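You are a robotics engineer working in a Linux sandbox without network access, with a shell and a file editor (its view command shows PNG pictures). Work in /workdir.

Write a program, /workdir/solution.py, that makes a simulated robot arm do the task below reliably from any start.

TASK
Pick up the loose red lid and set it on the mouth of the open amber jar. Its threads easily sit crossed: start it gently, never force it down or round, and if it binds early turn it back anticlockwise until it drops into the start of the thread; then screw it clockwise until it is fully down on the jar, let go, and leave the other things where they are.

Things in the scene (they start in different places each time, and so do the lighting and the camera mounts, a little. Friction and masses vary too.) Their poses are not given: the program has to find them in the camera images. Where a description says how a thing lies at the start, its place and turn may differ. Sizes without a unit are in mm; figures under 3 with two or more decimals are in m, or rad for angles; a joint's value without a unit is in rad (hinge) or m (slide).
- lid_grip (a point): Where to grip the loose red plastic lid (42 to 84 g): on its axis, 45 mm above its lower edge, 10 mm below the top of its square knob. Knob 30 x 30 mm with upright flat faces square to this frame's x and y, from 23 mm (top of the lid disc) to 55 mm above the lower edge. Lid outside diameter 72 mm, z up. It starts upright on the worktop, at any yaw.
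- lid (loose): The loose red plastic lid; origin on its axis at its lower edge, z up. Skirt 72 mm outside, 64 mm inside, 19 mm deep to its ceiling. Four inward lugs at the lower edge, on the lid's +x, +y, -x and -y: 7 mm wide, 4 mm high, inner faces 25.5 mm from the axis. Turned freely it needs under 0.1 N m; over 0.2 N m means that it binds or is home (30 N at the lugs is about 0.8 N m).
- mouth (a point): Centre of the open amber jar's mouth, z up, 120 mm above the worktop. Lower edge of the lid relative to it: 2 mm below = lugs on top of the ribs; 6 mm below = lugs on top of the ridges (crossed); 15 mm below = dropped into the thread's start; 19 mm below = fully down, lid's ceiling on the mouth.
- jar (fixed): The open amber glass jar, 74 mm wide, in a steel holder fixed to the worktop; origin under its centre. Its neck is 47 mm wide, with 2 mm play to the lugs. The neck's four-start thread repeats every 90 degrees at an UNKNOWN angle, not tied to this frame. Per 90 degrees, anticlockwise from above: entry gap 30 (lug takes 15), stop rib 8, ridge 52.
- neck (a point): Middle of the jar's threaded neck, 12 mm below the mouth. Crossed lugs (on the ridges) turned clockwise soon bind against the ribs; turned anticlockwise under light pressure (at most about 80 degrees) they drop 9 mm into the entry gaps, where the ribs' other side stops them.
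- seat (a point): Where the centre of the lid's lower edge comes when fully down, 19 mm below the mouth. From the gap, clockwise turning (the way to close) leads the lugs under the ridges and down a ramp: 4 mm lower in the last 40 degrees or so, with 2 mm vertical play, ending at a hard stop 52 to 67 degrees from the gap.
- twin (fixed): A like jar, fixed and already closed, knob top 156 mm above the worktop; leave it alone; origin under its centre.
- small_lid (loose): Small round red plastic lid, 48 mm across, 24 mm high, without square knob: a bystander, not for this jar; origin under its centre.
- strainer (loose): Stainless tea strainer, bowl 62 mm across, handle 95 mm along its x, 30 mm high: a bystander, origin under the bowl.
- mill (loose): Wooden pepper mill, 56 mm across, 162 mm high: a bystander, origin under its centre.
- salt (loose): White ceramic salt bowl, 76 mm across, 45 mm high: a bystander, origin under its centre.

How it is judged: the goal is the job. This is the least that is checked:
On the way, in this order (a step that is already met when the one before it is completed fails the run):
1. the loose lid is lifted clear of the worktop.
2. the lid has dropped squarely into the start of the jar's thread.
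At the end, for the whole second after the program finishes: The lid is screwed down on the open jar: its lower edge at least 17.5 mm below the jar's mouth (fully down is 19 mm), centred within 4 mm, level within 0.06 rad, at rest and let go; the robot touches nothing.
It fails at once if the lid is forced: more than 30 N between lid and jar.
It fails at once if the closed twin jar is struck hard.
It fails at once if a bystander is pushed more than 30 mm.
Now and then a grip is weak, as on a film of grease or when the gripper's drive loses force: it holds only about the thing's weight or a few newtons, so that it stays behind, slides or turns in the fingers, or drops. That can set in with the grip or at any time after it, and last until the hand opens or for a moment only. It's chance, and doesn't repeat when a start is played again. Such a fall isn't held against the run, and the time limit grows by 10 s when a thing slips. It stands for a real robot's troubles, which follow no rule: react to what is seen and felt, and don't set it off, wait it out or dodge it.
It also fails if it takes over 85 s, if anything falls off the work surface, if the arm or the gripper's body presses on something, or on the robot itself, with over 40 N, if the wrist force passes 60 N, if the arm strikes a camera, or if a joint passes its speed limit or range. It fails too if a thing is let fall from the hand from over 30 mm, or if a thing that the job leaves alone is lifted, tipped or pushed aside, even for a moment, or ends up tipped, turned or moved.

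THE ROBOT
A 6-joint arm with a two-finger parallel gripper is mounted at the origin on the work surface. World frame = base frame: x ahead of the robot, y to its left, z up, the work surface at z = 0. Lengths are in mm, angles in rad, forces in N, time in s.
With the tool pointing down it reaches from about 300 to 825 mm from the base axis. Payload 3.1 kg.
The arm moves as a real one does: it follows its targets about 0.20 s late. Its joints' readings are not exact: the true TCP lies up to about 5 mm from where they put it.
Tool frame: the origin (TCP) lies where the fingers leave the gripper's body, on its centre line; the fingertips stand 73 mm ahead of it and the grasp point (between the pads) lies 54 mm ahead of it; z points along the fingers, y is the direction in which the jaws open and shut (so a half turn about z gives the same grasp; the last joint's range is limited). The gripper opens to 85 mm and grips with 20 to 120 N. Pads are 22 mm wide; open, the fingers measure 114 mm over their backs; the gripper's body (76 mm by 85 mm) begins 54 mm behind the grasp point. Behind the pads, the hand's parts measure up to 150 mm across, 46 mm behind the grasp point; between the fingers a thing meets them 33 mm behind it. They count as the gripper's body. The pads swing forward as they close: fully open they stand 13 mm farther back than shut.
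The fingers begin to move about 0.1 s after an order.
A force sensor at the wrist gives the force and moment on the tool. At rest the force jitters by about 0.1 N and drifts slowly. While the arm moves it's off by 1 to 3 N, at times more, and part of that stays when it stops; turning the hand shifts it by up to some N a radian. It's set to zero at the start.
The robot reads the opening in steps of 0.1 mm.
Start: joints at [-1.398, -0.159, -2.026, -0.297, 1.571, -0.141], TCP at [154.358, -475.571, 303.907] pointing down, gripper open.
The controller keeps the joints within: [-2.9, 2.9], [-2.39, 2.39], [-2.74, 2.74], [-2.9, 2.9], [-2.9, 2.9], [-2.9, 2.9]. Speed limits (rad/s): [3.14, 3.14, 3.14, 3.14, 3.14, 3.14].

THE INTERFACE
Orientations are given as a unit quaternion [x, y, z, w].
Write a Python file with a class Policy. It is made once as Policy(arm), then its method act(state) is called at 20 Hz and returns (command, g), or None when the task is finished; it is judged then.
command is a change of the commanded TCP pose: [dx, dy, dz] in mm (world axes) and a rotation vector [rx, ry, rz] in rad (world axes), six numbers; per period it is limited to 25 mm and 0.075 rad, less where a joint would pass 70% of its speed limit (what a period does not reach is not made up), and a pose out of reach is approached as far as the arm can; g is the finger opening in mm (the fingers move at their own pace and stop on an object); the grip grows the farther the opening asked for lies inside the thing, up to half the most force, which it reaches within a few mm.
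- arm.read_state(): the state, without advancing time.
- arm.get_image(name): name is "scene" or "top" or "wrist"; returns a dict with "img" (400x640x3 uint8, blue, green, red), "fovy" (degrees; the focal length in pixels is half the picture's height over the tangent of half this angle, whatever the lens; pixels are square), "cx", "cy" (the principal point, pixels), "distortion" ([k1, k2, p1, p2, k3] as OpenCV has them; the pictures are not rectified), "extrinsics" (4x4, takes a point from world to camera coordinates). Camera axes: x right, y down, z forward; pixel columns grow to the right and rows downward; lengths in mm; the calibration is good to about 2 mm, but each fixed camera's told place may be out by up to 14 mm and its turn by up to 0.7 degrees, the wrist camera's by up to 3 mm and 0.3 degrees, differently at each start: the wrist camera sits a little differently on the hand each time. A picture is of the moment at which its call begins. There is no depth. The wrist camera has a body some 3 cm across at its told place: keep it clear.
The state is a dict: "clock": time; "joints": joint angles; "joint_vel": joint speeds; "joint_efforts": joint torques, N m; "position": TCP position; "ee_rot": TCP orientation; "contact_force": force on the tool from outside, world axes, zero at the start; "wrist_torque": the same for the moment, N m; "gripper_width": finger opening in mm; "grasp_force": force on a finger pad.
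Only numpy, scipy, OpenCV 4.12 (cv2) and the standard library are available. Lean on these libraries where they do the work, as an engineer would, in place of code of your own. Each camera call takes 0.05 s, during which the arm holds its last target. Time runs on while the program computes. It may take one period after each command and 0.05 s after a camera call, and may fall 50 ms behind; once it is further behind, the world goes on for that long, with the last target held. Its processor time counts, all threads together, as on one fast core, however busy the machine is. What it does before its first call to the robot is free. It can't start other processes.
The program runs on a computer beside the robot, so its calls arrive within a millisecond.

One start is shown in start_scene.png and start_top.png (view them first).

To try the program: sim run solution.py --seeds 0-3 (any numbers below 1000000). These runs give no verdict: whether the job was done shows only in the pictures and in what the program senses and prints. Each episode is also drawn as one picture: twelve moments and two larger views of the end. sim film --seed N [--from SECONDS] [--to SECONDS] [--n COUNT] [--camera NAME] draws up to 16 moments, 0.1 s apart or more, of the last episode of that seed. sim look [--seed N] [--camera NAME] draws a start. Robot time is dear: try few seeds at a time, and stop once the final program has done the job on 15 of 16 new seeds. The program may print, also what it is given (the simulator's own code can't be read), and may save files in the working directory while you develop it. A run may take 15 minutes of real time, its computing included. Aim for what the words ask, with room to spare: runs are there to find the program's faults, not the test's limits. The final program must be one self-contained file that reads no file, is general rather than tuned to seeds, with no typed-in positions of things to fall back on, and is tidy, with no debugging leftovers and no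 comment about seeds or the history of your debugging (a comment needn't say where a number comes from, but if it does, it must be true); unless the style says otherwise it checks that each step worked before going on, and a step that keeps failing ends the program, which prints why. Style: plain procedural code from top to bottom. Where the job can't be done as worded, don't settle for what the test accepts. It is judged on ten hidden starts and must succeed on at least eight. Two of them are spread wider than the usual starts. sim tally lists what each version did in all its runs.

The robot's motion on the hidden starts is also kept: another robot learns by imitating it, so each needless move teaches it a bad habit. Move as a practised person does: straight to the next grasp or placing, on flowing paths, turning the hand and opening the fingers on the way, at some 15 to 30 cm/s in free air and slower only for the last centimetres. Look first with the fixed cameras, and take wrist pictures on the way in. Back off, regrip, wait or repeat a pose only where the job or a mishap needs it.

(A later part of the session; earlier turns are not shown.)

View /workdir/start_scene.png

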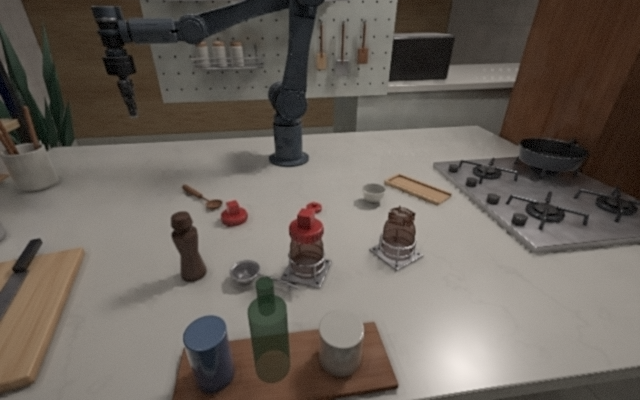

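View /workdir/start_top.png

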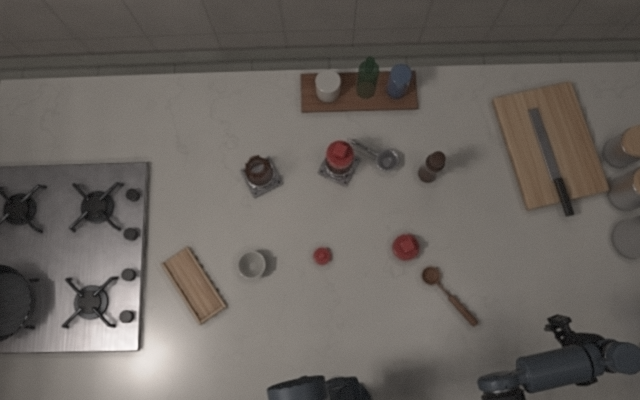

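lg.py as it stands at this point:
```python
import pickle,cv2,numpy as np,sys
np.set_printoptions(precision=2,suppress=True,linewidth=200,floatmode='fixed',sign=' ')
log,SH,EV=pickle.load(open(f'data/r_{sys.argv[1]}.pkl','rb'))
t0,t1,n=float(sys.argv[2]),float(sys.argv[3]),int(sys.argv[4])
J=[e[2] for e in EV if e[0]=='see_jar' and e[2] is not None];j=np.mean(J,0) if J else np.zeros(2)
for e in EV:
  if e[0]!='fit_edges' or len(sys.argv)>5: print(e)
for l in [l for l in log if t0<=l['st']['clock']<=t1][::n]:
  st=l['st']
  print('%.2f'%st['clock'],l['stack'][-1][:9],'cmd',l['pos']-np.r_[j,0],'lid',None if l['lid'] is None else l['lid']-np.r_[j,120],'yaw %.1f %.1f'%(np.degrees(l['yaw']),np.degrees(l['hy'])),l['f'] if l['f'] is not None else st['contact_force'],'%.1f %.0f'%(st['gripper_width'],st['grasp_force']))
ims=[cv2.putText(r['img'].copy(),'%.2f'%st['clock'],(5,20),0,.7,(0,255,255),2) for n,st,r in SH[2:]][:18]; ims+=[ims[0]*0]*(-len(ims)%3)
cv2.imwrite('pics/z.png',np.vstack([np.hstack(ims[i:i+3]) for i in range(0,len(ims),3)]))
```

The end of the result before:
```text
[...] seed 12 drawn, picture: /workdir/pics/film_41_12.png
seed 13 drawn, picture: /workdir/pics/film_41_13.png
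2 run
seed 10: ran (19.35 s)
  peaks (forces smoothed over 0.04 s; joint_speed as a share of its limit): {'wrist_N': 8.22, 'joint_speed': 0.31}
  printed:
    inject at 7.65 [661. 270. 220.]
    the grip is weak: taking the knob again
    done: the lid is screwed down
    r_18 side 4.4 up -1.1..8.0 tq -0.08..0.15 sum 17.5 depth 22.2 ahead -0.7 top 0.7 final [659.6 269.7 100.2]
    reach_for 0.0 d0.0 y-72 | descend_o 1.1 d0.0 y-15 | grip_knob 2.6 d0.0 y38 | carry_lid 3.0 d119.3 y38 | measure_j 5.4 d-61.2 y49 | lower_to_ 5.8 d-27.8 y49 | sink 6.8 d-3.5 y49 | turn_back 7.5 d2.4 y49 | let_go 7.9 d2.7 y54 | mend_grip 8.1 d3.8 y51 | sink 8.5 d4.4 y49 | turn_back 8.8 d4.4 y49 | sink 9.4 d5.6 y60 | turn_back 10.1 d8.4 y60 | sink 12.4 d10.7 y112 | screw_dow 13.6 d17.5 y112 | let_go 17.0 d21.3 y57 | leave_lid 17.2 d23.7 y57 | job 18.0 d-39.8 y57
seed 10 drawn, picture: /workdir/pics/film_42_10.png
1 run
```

```bash
cd /workdir; python3 lg.py 14 0 0 1 x| grep -B1 see_lid | grep fit; python3 lg.py 13 10 13.4 3 | cut -c 1-150; cp pics/z.png pics/z13.png; python3 lg.py 17 5.0 13.2 3 | cut -c 1-150;  sim film --seed 11 --from 10 --to 30 --n 12 --camera wrist
```

View /workdir/pics/z13.png

View /workdir/pics/z.png

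```text
('fit_edges', 1.45, (array([ 403.94, -110.40,   16.48]), np.float64(0.8888888888888888)))
('fit_edges', 1.95, (array([ 404.46, -110.19,   13.72]), np.float64(0.9861111111111112)))
('fit_edges', 4.1, (array([ 398.55, -111.28,   16.98]), np.float64(0.8888888888888888)))
('fit_edges', 4.2, (array([ 398.89, -111.10,   17.44]), np.float64(0.8611111111111112)))
('fit_edges', 7.8, (array([ 480.20,   56.75,   16.21]), np.float64(0.8333333333333334)))
('fit_edges', 8.2, (array([ 481.09,   57.19,   15.72]), np.float64(1.0)))
('fit_edges', 21.4, (array([ 534.83,  312.25,  117.77]), np.float64(0.9444444444444444)))
('see_lid', 1.85, array([ 537.78, -148.52,   -0.57]))
('see_knob_yaw', 1.85, np.float64(0.8377580409572781))
('see_lid', 2.55, array([ 537.45, -147.74,    0.36]))
('see_knob_yaw', 2.55, np.float64(0.8726646259971648))
('see_knob_level', 3.7, np.float64(-101.7274266381659))
('see_knob_level', 4.95, None)
('see_jar', 5.05, array([614.02,  -6.93]))
('see_jar', 5.15, array([613.68,  -7.53]))
('see_knob_level', 5.15, None)
('see_lid', 6.05, array([558.06, -58.69,   2.40]))
('see_knob_yaw', 6.05, np.float64(1.0821041362364843))
('see_lid', 6.45, array([558.06, -58.74,   3.15]))
('see_knob_yaw', 6.45, np.float64(0.9773843811168246))
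('see_knob_level', 7.65, np.float64(-99.20682048882423))
('see_jar', 8.95, array([613.77,  -7.44]))
('see_jar', 9.05, array([613.84,  -7.59]))
('see_knob_level', 9.05, np.float64(-98.3278355162277))
('see_knob_level', 9.3, np.float64(-98.35182171731188))
('see_knob_level', 10.5, np.float64(-98.26944025512044))
('see_knob_level', 12.25, np.float64(-98.21541748104737))
('see_knob_level', 13.1, np.float64(-97.78234677577734))
('see_knob_level', 14.75, np.float64(-97.79163187779443))
('see_knob_level', 15.55, np.float64(-97.79907757190598))
('see_knob_level', 18.1, np.float64(-97.71840159702236))
('see_knob_level', 18.95, np.float64(-97.69876642511362))
10.00 lower_to_ cmd [   0.57    0.06  222.83] lid [ 0.48  2.10  4.08] yaw 22.2 22.3 [ 1.46 -0.97 -0.36] 29.5 58
10.15 sink cmd [   0.57    0.06  221.03] lid [ 1.50  1.54  3.34] yaw 22.2 22.3 [-0.10  0.26  0.02 -0.00] 29.5 58
10.30 sink cmd [   0.57    0.06  219.23] lid [ 2.40  1.18  2.60] yaw 22.2 22.3 [ 0.44  0.17  0.19  0.00] 29.5 58
10.45 sink cmd [   0.57    0.06  220.19] lid [ 1.58  0.43 -0.07] yaw 22.2 22.2 [-0.71  0.49  3.05 -0.04] 29.5 59
10.65 turn_back cmd [   0.56    0.09  220.19] lid [ 1.64  0.47 -0.64] yaw 24.7 22.3 [ 0.72  0.44  5.87  0.02] 29.5 59
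10.80 turn_back cmd [   0.55    0.13  220.19] lid [ 1.41  0.87 -0.93] yaw 28.4 23.3 [-1.03  0.63  5.96 -0.04] 29.5 59
10.95 stop_turn cmd [   0.52    0.16  220.19] lid [ 0.88 -0.02 -1.55] yaw 26.6 26.3 [-0.23  0.39  0.36 -0.00] 29.5 58
11.10 sink cmd [   0.52    0.16  218.99] lid [ 0.56 -0.15 -1.97] yaw 28.3 28.0 [-0.14  0.29  1.27 -0.01] 29.5 58
11.25 sink cmd [   0.52    0.16  217.19] lid [ 0.43 -0.73 -2.13] yaw 28.3 28.2 [ 0.04  0.16  1.19 -0.01] 29.5 58
11.40 sink cmd [   0.52    0.16  215.39] lid [-1.02 -0.48 -5.20] yaw 28.3 28.2 [-0.14  0.41  0.03 -0.00] 29.5 58
11.55 sink cmd [   0.52    0.16  213.59] lid [-0.67 -0.38 -6.55] yaw 28.3 28.3 [ 0.15  0.12  0.35 -0.00] 29.5 58
11.70 sink cmd [   0.52    0.16  211.79] lid [-0.36 -0.29 -8.04] yaw 28.3 28.3 [-0.06  0.34  0.16  0.01] 29.5 58
11.85 sink cmd [   0.52    0.16  209.99] lid [-0.20 -0.27 -9.68] yaw 28.3 28.3 [-0.10  0.04  0.02 -0.01] 29.5 58
12.00 sink cmd [   0.52    0.16  208.19] lid [ -0.13  -0.25 -11.40] yaw 28.3 28.3 [ 0.05 -0.28  0.19  0.00] 29.5 58
12.15 sink cmd [   0.52    0.16  206.93] lid [  0.07  -0.22 -12.93] yaw 28.3 28.3 [-0.58  0.05  2.04 -0.01] 29.5 59
12.35 screw_dow cmd [   0.53    0.14  208.44] lid [  0.63  -0.27 -13.23] yaw 26.6 28.3 [-1.66  0.58  5.36 -0.04] 29.5 59
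12.50 screw_dow cmd [   0.54    0.09  208.44] lid [  0.65  -0.50 -13.19] yaw 21.3 27.7 [-0.22 -0.28  4.92  0.01] 29.5 59
12.65 screw_dow cmd [   0.56    0.04  208.44] lid [  0.66  -1.77 -13.16] yaw 16.1 23.9 [ 0.23 -0.34  4.85  0.02] 29.5 59
12.80 screw_dow cmd [  0.54  -0.01 208.44] lid [  0.56  -1.57 -13.35] yaw 10.8 19.4 [-0.42  0.92  4.11  0.13] 29.5 58
12.95 screw_dow cmd [  0.54  -0.07 208.44] lid [  0.47   0.84 -13.57] yaw 5.6 14.4 [-0.77  1.41  1.97  0.16] 29.4 58
13.10 unscrew cmd [  0.52  -0.05 208.44] lid [  0.34   2.00 -13.85] yaw 13.6 10.0 [-1.98  1.32  2.81  0.35] 29.1 58
13.30 unscrew cmd [   0.48    0.01  208.44] lid [  0.39   1.82 -13.76] yaw 15.5 11.8 [-1.34  1.93  3.11 -0.06] 29.1 61
('see_lid', 1.8, array([ 505.74, -175.60,    0.75]))
('see_knob_yaw', 1.8, np.float64(1.0821041362364843))
('see_lid', 2.2, array([ 505.28, -174.67,    1.35]))
('see_knob_yaw', 2.2, np.float64(1.0821041362364843))
('see_knob_level', 3.35, np.float64(-100.82260289546933))
('see_jar', 4.55, array([531.19, -62.49]))
('see_jar', 4.65, array([530.97, -63.06]))
('see_knob_level', 4.65, np.float64(-101.51487456295818))
('see_knob_level', 4.75, np.float64(-101.5161241406352))
('see_knob_level', 5.4, None)
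('see_knob_level', 5.65, None)
('see_lid', 6.6, array([533.23, -54.42, 115.25]))
('see_knob_yaw', 6.6, np.float64(0.8377580409572781))
('see_lid', 7.65, None)
('see_lid', 7.9, None)
('see_lid', 8.15, array([534.63, -57.97, 115.36]))
('see_knob_yaw', 8.15, np.float64(1.53588974175501))
('see_lid', 8.25, array([534.71, -57.91, 115.78]))
('see_knob_yaw', 8.25, np.float64(1.53588974175501))
('see_lid', 9.4, None)
('see_lid', 9.65, array([529.24, -57.25, 112.54]))
('see_knob_yaw', 9.65, np.float64(0.8028514559173915))
('see_lid', 10.1, array([528.12, -56.72, 111.64]))
('see_knob_yaw', 10.1, np.float64(1.0821041362364843))
('see_lid', 11.05, array([531.63, -62.81, 107.54]))
('see_knob_yaw', 11.05, np.float64(0.6632251157578452))
('see_lid', 11.15, array([531.75, -63.01, 107.33]))
('see_knob_yaw', 11.15, np.float64(0.6632251157578452))
('see_knob_level', 12.75, np.float64(-104.15581493025148))
('see_knob_level', 12.95, np.float64(-104.15149720604924))
('see_knob_level', 17.1, np.float64(-103.50084311284982))
('see_lid', 18.1, array([530.91, -62.89, 101.43]))
5.00 lower_to_ cmd [   0.44    0.51  230.47] lid [ -7.28 -21.83  19.12] yaw 50.6 50.4 [ 3.18 -3.17 -0.08] 28.7 63
5.15 lower_to_ cmd [   0.44    0.51  227.49] lid [-0.92 -2.59 13.24] yaw 50.6 51.0 [ 4.60 -2.21 -0.35] 28.7 63
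5.30 lower_to_ cmd [   0.44    0.51  225.69] lid [  2.63   0.96  10.72] yaw 50.6 50.8 [ 3.92 -2.16  0.34] 31.5 0
5.50 lower_to_ cmd [   0.44    0.51  223.47] lid [ 1.37  0.68  5.62] yaw 50.6 50.7 [ 2.60 -2.22  1.03] 31.5 0
5.65 sink cmd [   0.44    0.51  222.87] lid [ 1.63  1.41  4.54] yaw 50.6 50.8 [-6.98  3.86  9.56  0.03] 28.5 60
5.85 let_go cmd [   0.44    0.51  222.87] lid [ 2.04  1.55  4.19] yaw 50.6 50.8 [-11.53   6.02  15.78   0.00] 28.5 61
6.00 reach_for cmd [ -0.02  -0.04 230.37] lid None yaw 50.6 50.5 [ 3.54 -2.61  0.23] 45.9 0
6.15 reach_for cmd [ -0.02  -0.04 258.87] lid None yaw 50.6 50.5 [ 4.23 -2.62 -0.49] 46.0 0
6.30 reach_for cmd [ -0.02  -0.04 283.92] lid None yaw 50.6 50.5 [ 3.68 -2.55 -0.23] 46.0 0
6.45 reach_for cmd [ -0.02  -0.04 296.35] lid None yaw 50.6 50.5 [ 3.86 -3.04  0.21] 46.0 0
6.60 descend_o cmd [   0.55    2.14  294.00] lid None yaw 49.8 50.5 [ 3.74 -2.78  0.14] 46.0 0
6.80 descend_o cmd [   2.36    9.14  285.74] lid None yaw 38.9 49.7 [ 4.38 -3.14  0.98] 46.0 0
6.95 descend_o cmd [   2.16    8.36  286.75] lid None yaw 27.7 43.3 [ 2.67 -2.61 -0.27] 46.0 0
7.10 descend_o cmd [   2.16    8.36  286.75] lid None yaw 16.6 33.7 [ 2.63 -3.15 -0.50] 46.0 0
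7.25 descend_o cmd [   2.16    8.36  286.75] lid None yaw 5.4 22.9 [ 1.46 -2.78  0.37] 46.0 0
7.40 descend_o cmd [   2.16    8.36  286.75] lid None yaw -5.8 11.8 [ 1.81 -3.20  0.65] 46.0 0
7.55 descend_o cmd [   2.16    8.36  286.75] lid None yaw -17.0 0.7 [ 1.31 -2.73  0.65] 46.0 0
7.75 reach_for cmd [   1.03    9.37  279.78] lid None yaw -25.9 -13.7 [ 0.91 -2.24  0.37] 46.0 0
7.90 reach_for cmd [   2.16    8.36  293.17] lid None yaw -25.0 -21.4 [ 0.74 -1.78 -0.45] 46.0 0
8.10 reach_for cmd [   2.16    8.36  302.80] lid None yaw -23.5 -25.0 [ 0.02 -1.92 -0.89] 46.0 0
8.35 descend_o cmd [   2.63    4.90  269.13] lid None yaw -14.4 -23.6 [ 0.39 -1.83 -0.03] 46.0 0
8.50 descend_o cmd [   2.63    4.90  239.26] lid None yaw -6.0 -18.8 [ 0.46 -1.49  2.28] 46.0 0
8.65 descend_o cmd [   2.63    4.90  221.29] lid None yaw -2.0 -10.8 [ 1.90 -2.28  0.61] 46.0 0
8.80 descend_o cmd [   2.63    4.90  217.28] lid None yaw -2.0 -5.0 [ 0.37 -2.16 -0.71] 46.0 0
8.95 descend_o cmd [   2.63    4.90  217.28] lid None yaw -2.0 -2.6 [ 0.17 -0.34  6.57] 46.0 5
9.10 reach_for cmd [   3.63    4.86  284.48] lid None yaw -2.0 -1.5 [ 4.47  1.15  8.41] 46.0 4
9.25 reach_for cmd [   3.63    4.86  329.18] lid None yaw -2.0 -2.1 [ 1.58 -2.50 -1.48] 46.0 0
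9.40 reach_for cmd [   3.63    4.86  351.38] lid None yaw -2.0 -2.1 [ 0.76 -2.09  0.47] 46.0 0
9.60 reach_for cmd [   3.63    4.86  346.28] lid None yaw -2.0 -2.1 [ 1.16 -2.50  1.13] 46.0 0
9.80 descend_o cmd [ -1.84   5.52 311.16] lid None yaw 6.0 -1.9 [ 1.42 -2.54 -0.11] 46.0 0
9.95 descend_o cmd [ -1.84   5.52 290.57] lid None yaw 17.2 2.4 [ 0.59 -3.10 -0.53] 46.0 0
10.10 descend_o cmd [ -3.43   5.17 270.95] lid None yaw 28.3 11.2 [ 1.39 -2.59  0.30] 46.0 0
10.30 descend_o cmd [ -3.43   5.17 233.82] lid None yaw 39.7 23.5 [ 1.79 -3.30  2.37] 46.0 0
10.45 descend_o cmd [ -3.43   5.17 216.55] lid None yaw 50.7 33.5 [ 2.69 -3.32  0.25] 46.0 0
10.60 descend_o cmd [ -3.43   5.17 213.14] lid None yaw 58.7 44.2 [ 3.34 -3.45 -0.29] 46.0 0
10.75 reach_for cmd [ -2.96   6.05 280.34] lid None yaw 58.7 53.4 [ 4.07 -5.97 12.56] 46.0 5
10.90 reach_for cmd [ -2.96   6.05 325.04] lid None yaw 58.7 57.5 [ 4.07 -2.05 -1.50] 46.0 0
11.05 descend_o cmd [ -2.11   3.96 347.24] lid None yaw 57.8 58.6 [ 3.58 -1.32  0.28] 46.0 0
11.30 descend_o cmd [ -0.12  -0.85 336.13] lid None yaw 46.4 58.2 [ 4.02 -1.81  1.06] 46.0 0
11.45 descend_o cmd [ -0.12  -0.85 305.53] lid None yaw 39.8 52.1 [ 3.53 -2.39 -0.57] 46.0 0
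11.60 descend_o cmd [ -0.12  -0.85 272.53] lid None yaw 38.0 44.8 [ 3.25 -2.85  0.23] 46.0 0
11.75 descend_o cmd [ -0.12  -0.85 240.32] lid None yaw 38.0 40.5 [ 2.97 -2.32  0.01] 46.0 0
11.90 descend_o cmd [ -0.12  -0.85 217.91] lid None yaw 38.0 39.2 [ 3.49 -2.87 -0.47] 46.0 0
12.05 descend_o cmd [ -0.12  -0.85 208.83] lid None yaw 38.0 38.8 [ 3.07 -3.67 -0.54] 46.0 0
12.20 descend_o cmd [ -0.12  -0.85 208.83] lid None yaw 38.0 38.7 [ 3.35 -2.33 -0.02] 46.0 0
12.35 descend_o cmd [ -0.12  -0.85 208.83] lid None yaw 38.0 38.4 [ 3.10 -2.69 -0.27] 46.0 0
12.50 close_fin cmd [ -0.12  -0.85 208.83] lid None yaw 38.0 38.2 [ 3.38 -2.89  0.14] 46.0 0
12.65 close_fin cmd [ -0.12  -0.85 208.83] lid None yaw 38.0 38.1 [ 3.34 -3.00  0.09] 34.3 0
12.85 sink cmd [ -0.12  -0.85 207.99] lid [  1.10  -0.51 -12.79] yaw 38.0 38.0 [ 0.26 -0.09  1.80  0.00] 28.7 63
13.05 screw_dow cmd [ -0.13  -0.83 208.83] lid [  1.30  -0.51 -12.86] yaw 36.2 38.0 [-1.18  0.08  5.89  0.01] 28.7 63
13.20 screw_dow cmd [ -0.18  -0.77 208.83] lid [  1.33  -0.57 -12.85] yaw 31.0 37.2 [-0.17 -0.52  5.29  0.02] 28.7 63
picture: /workdir/pics/part_0_11.png
```

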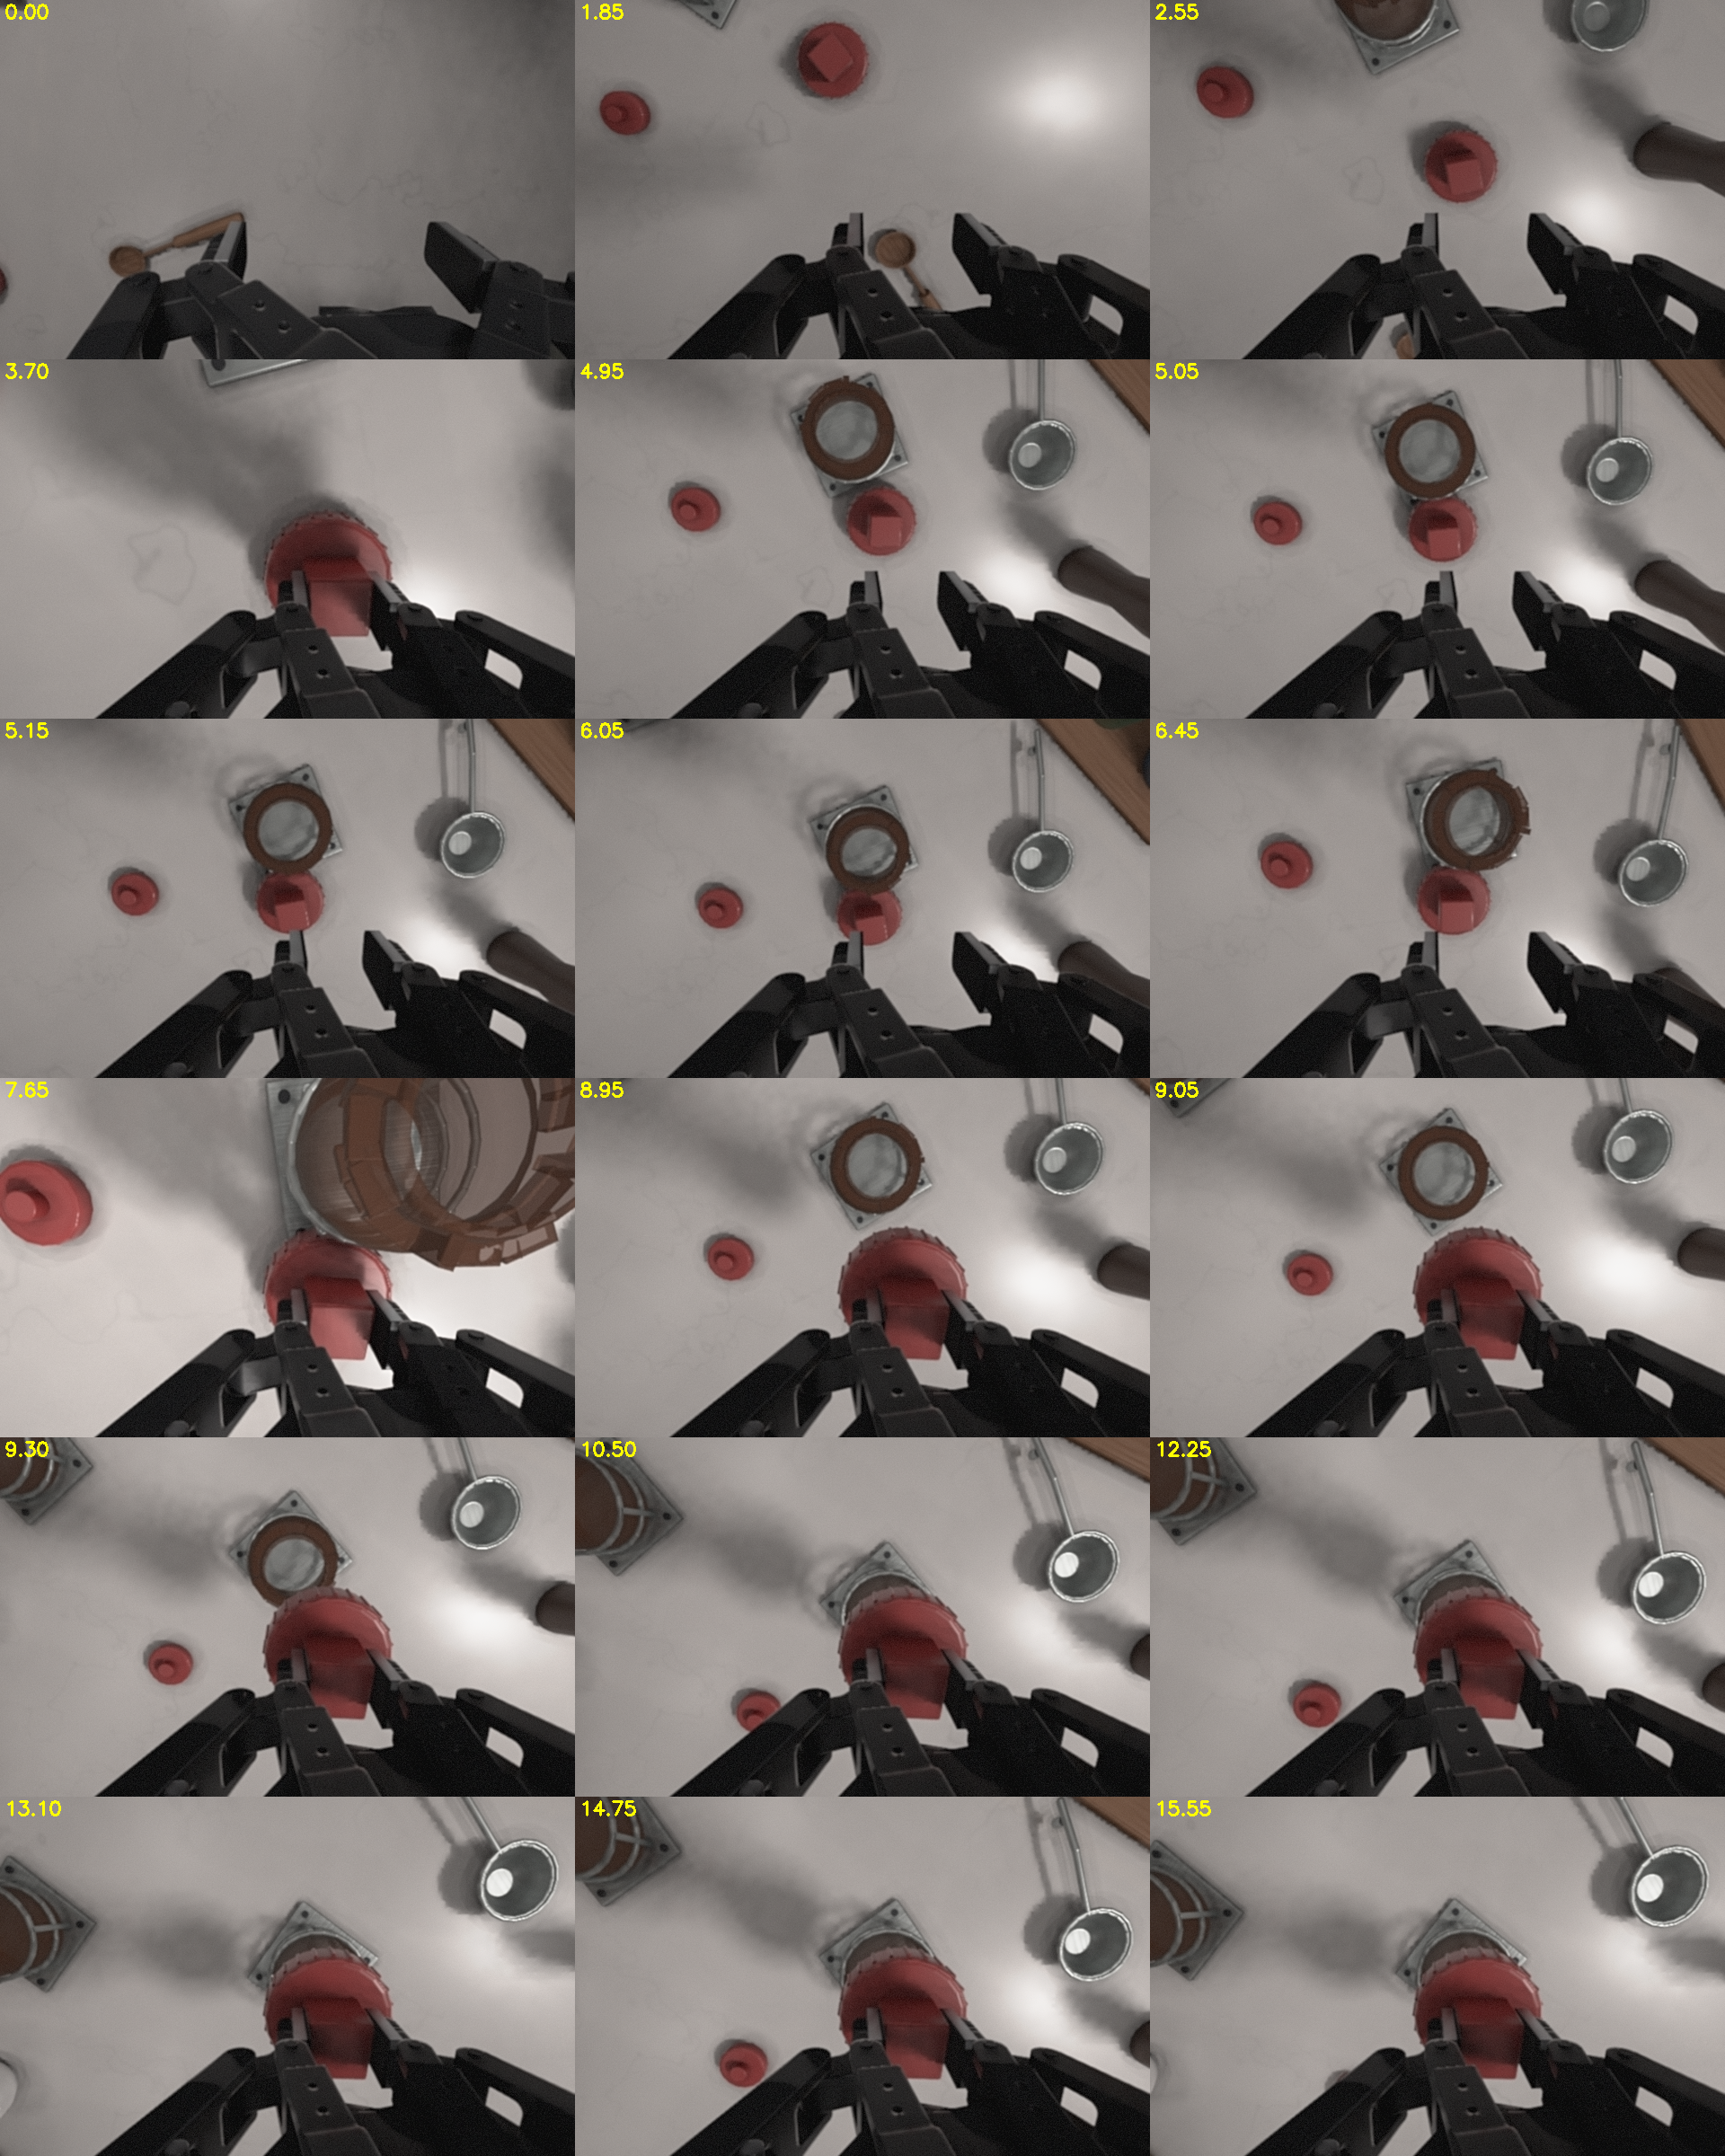

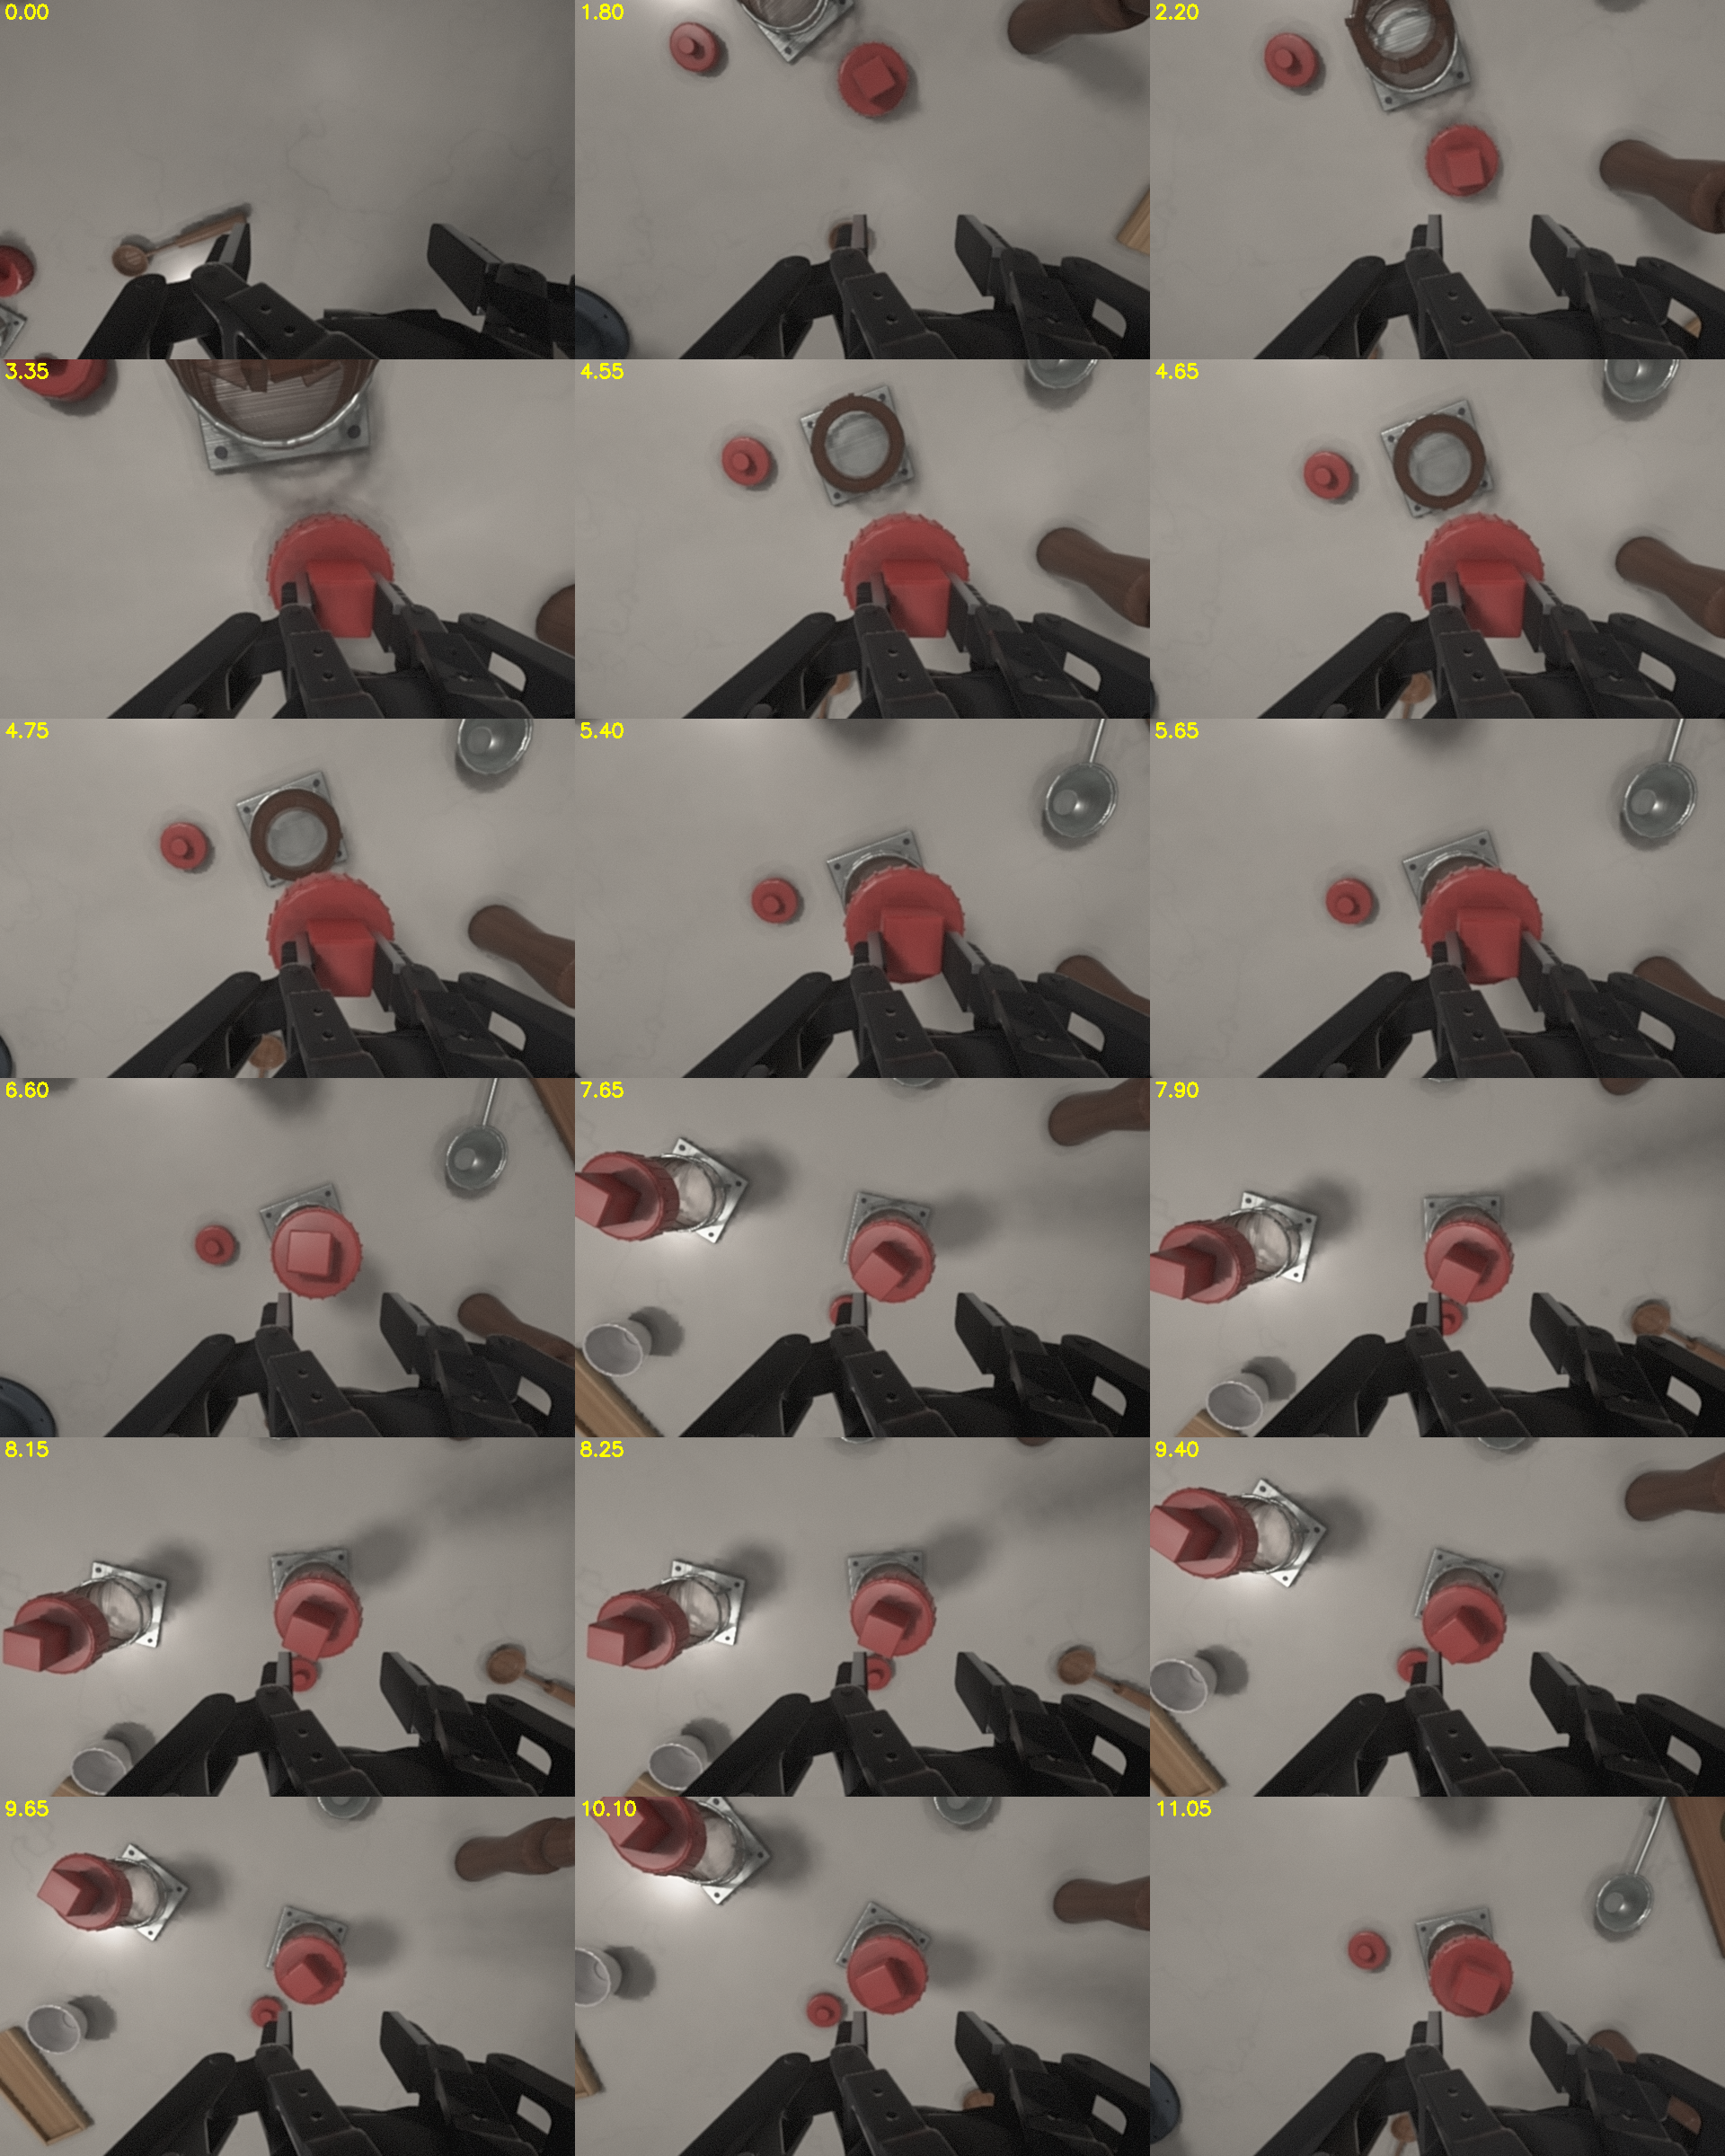

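```bash
cd /workdir; sim film --seed 11 --from 10.3 --to 18 --n 16 --camera wrist
```

View /workdir/pics/part_0_11.png

```text
picture: /workdir/pics/part_1_11.png
```

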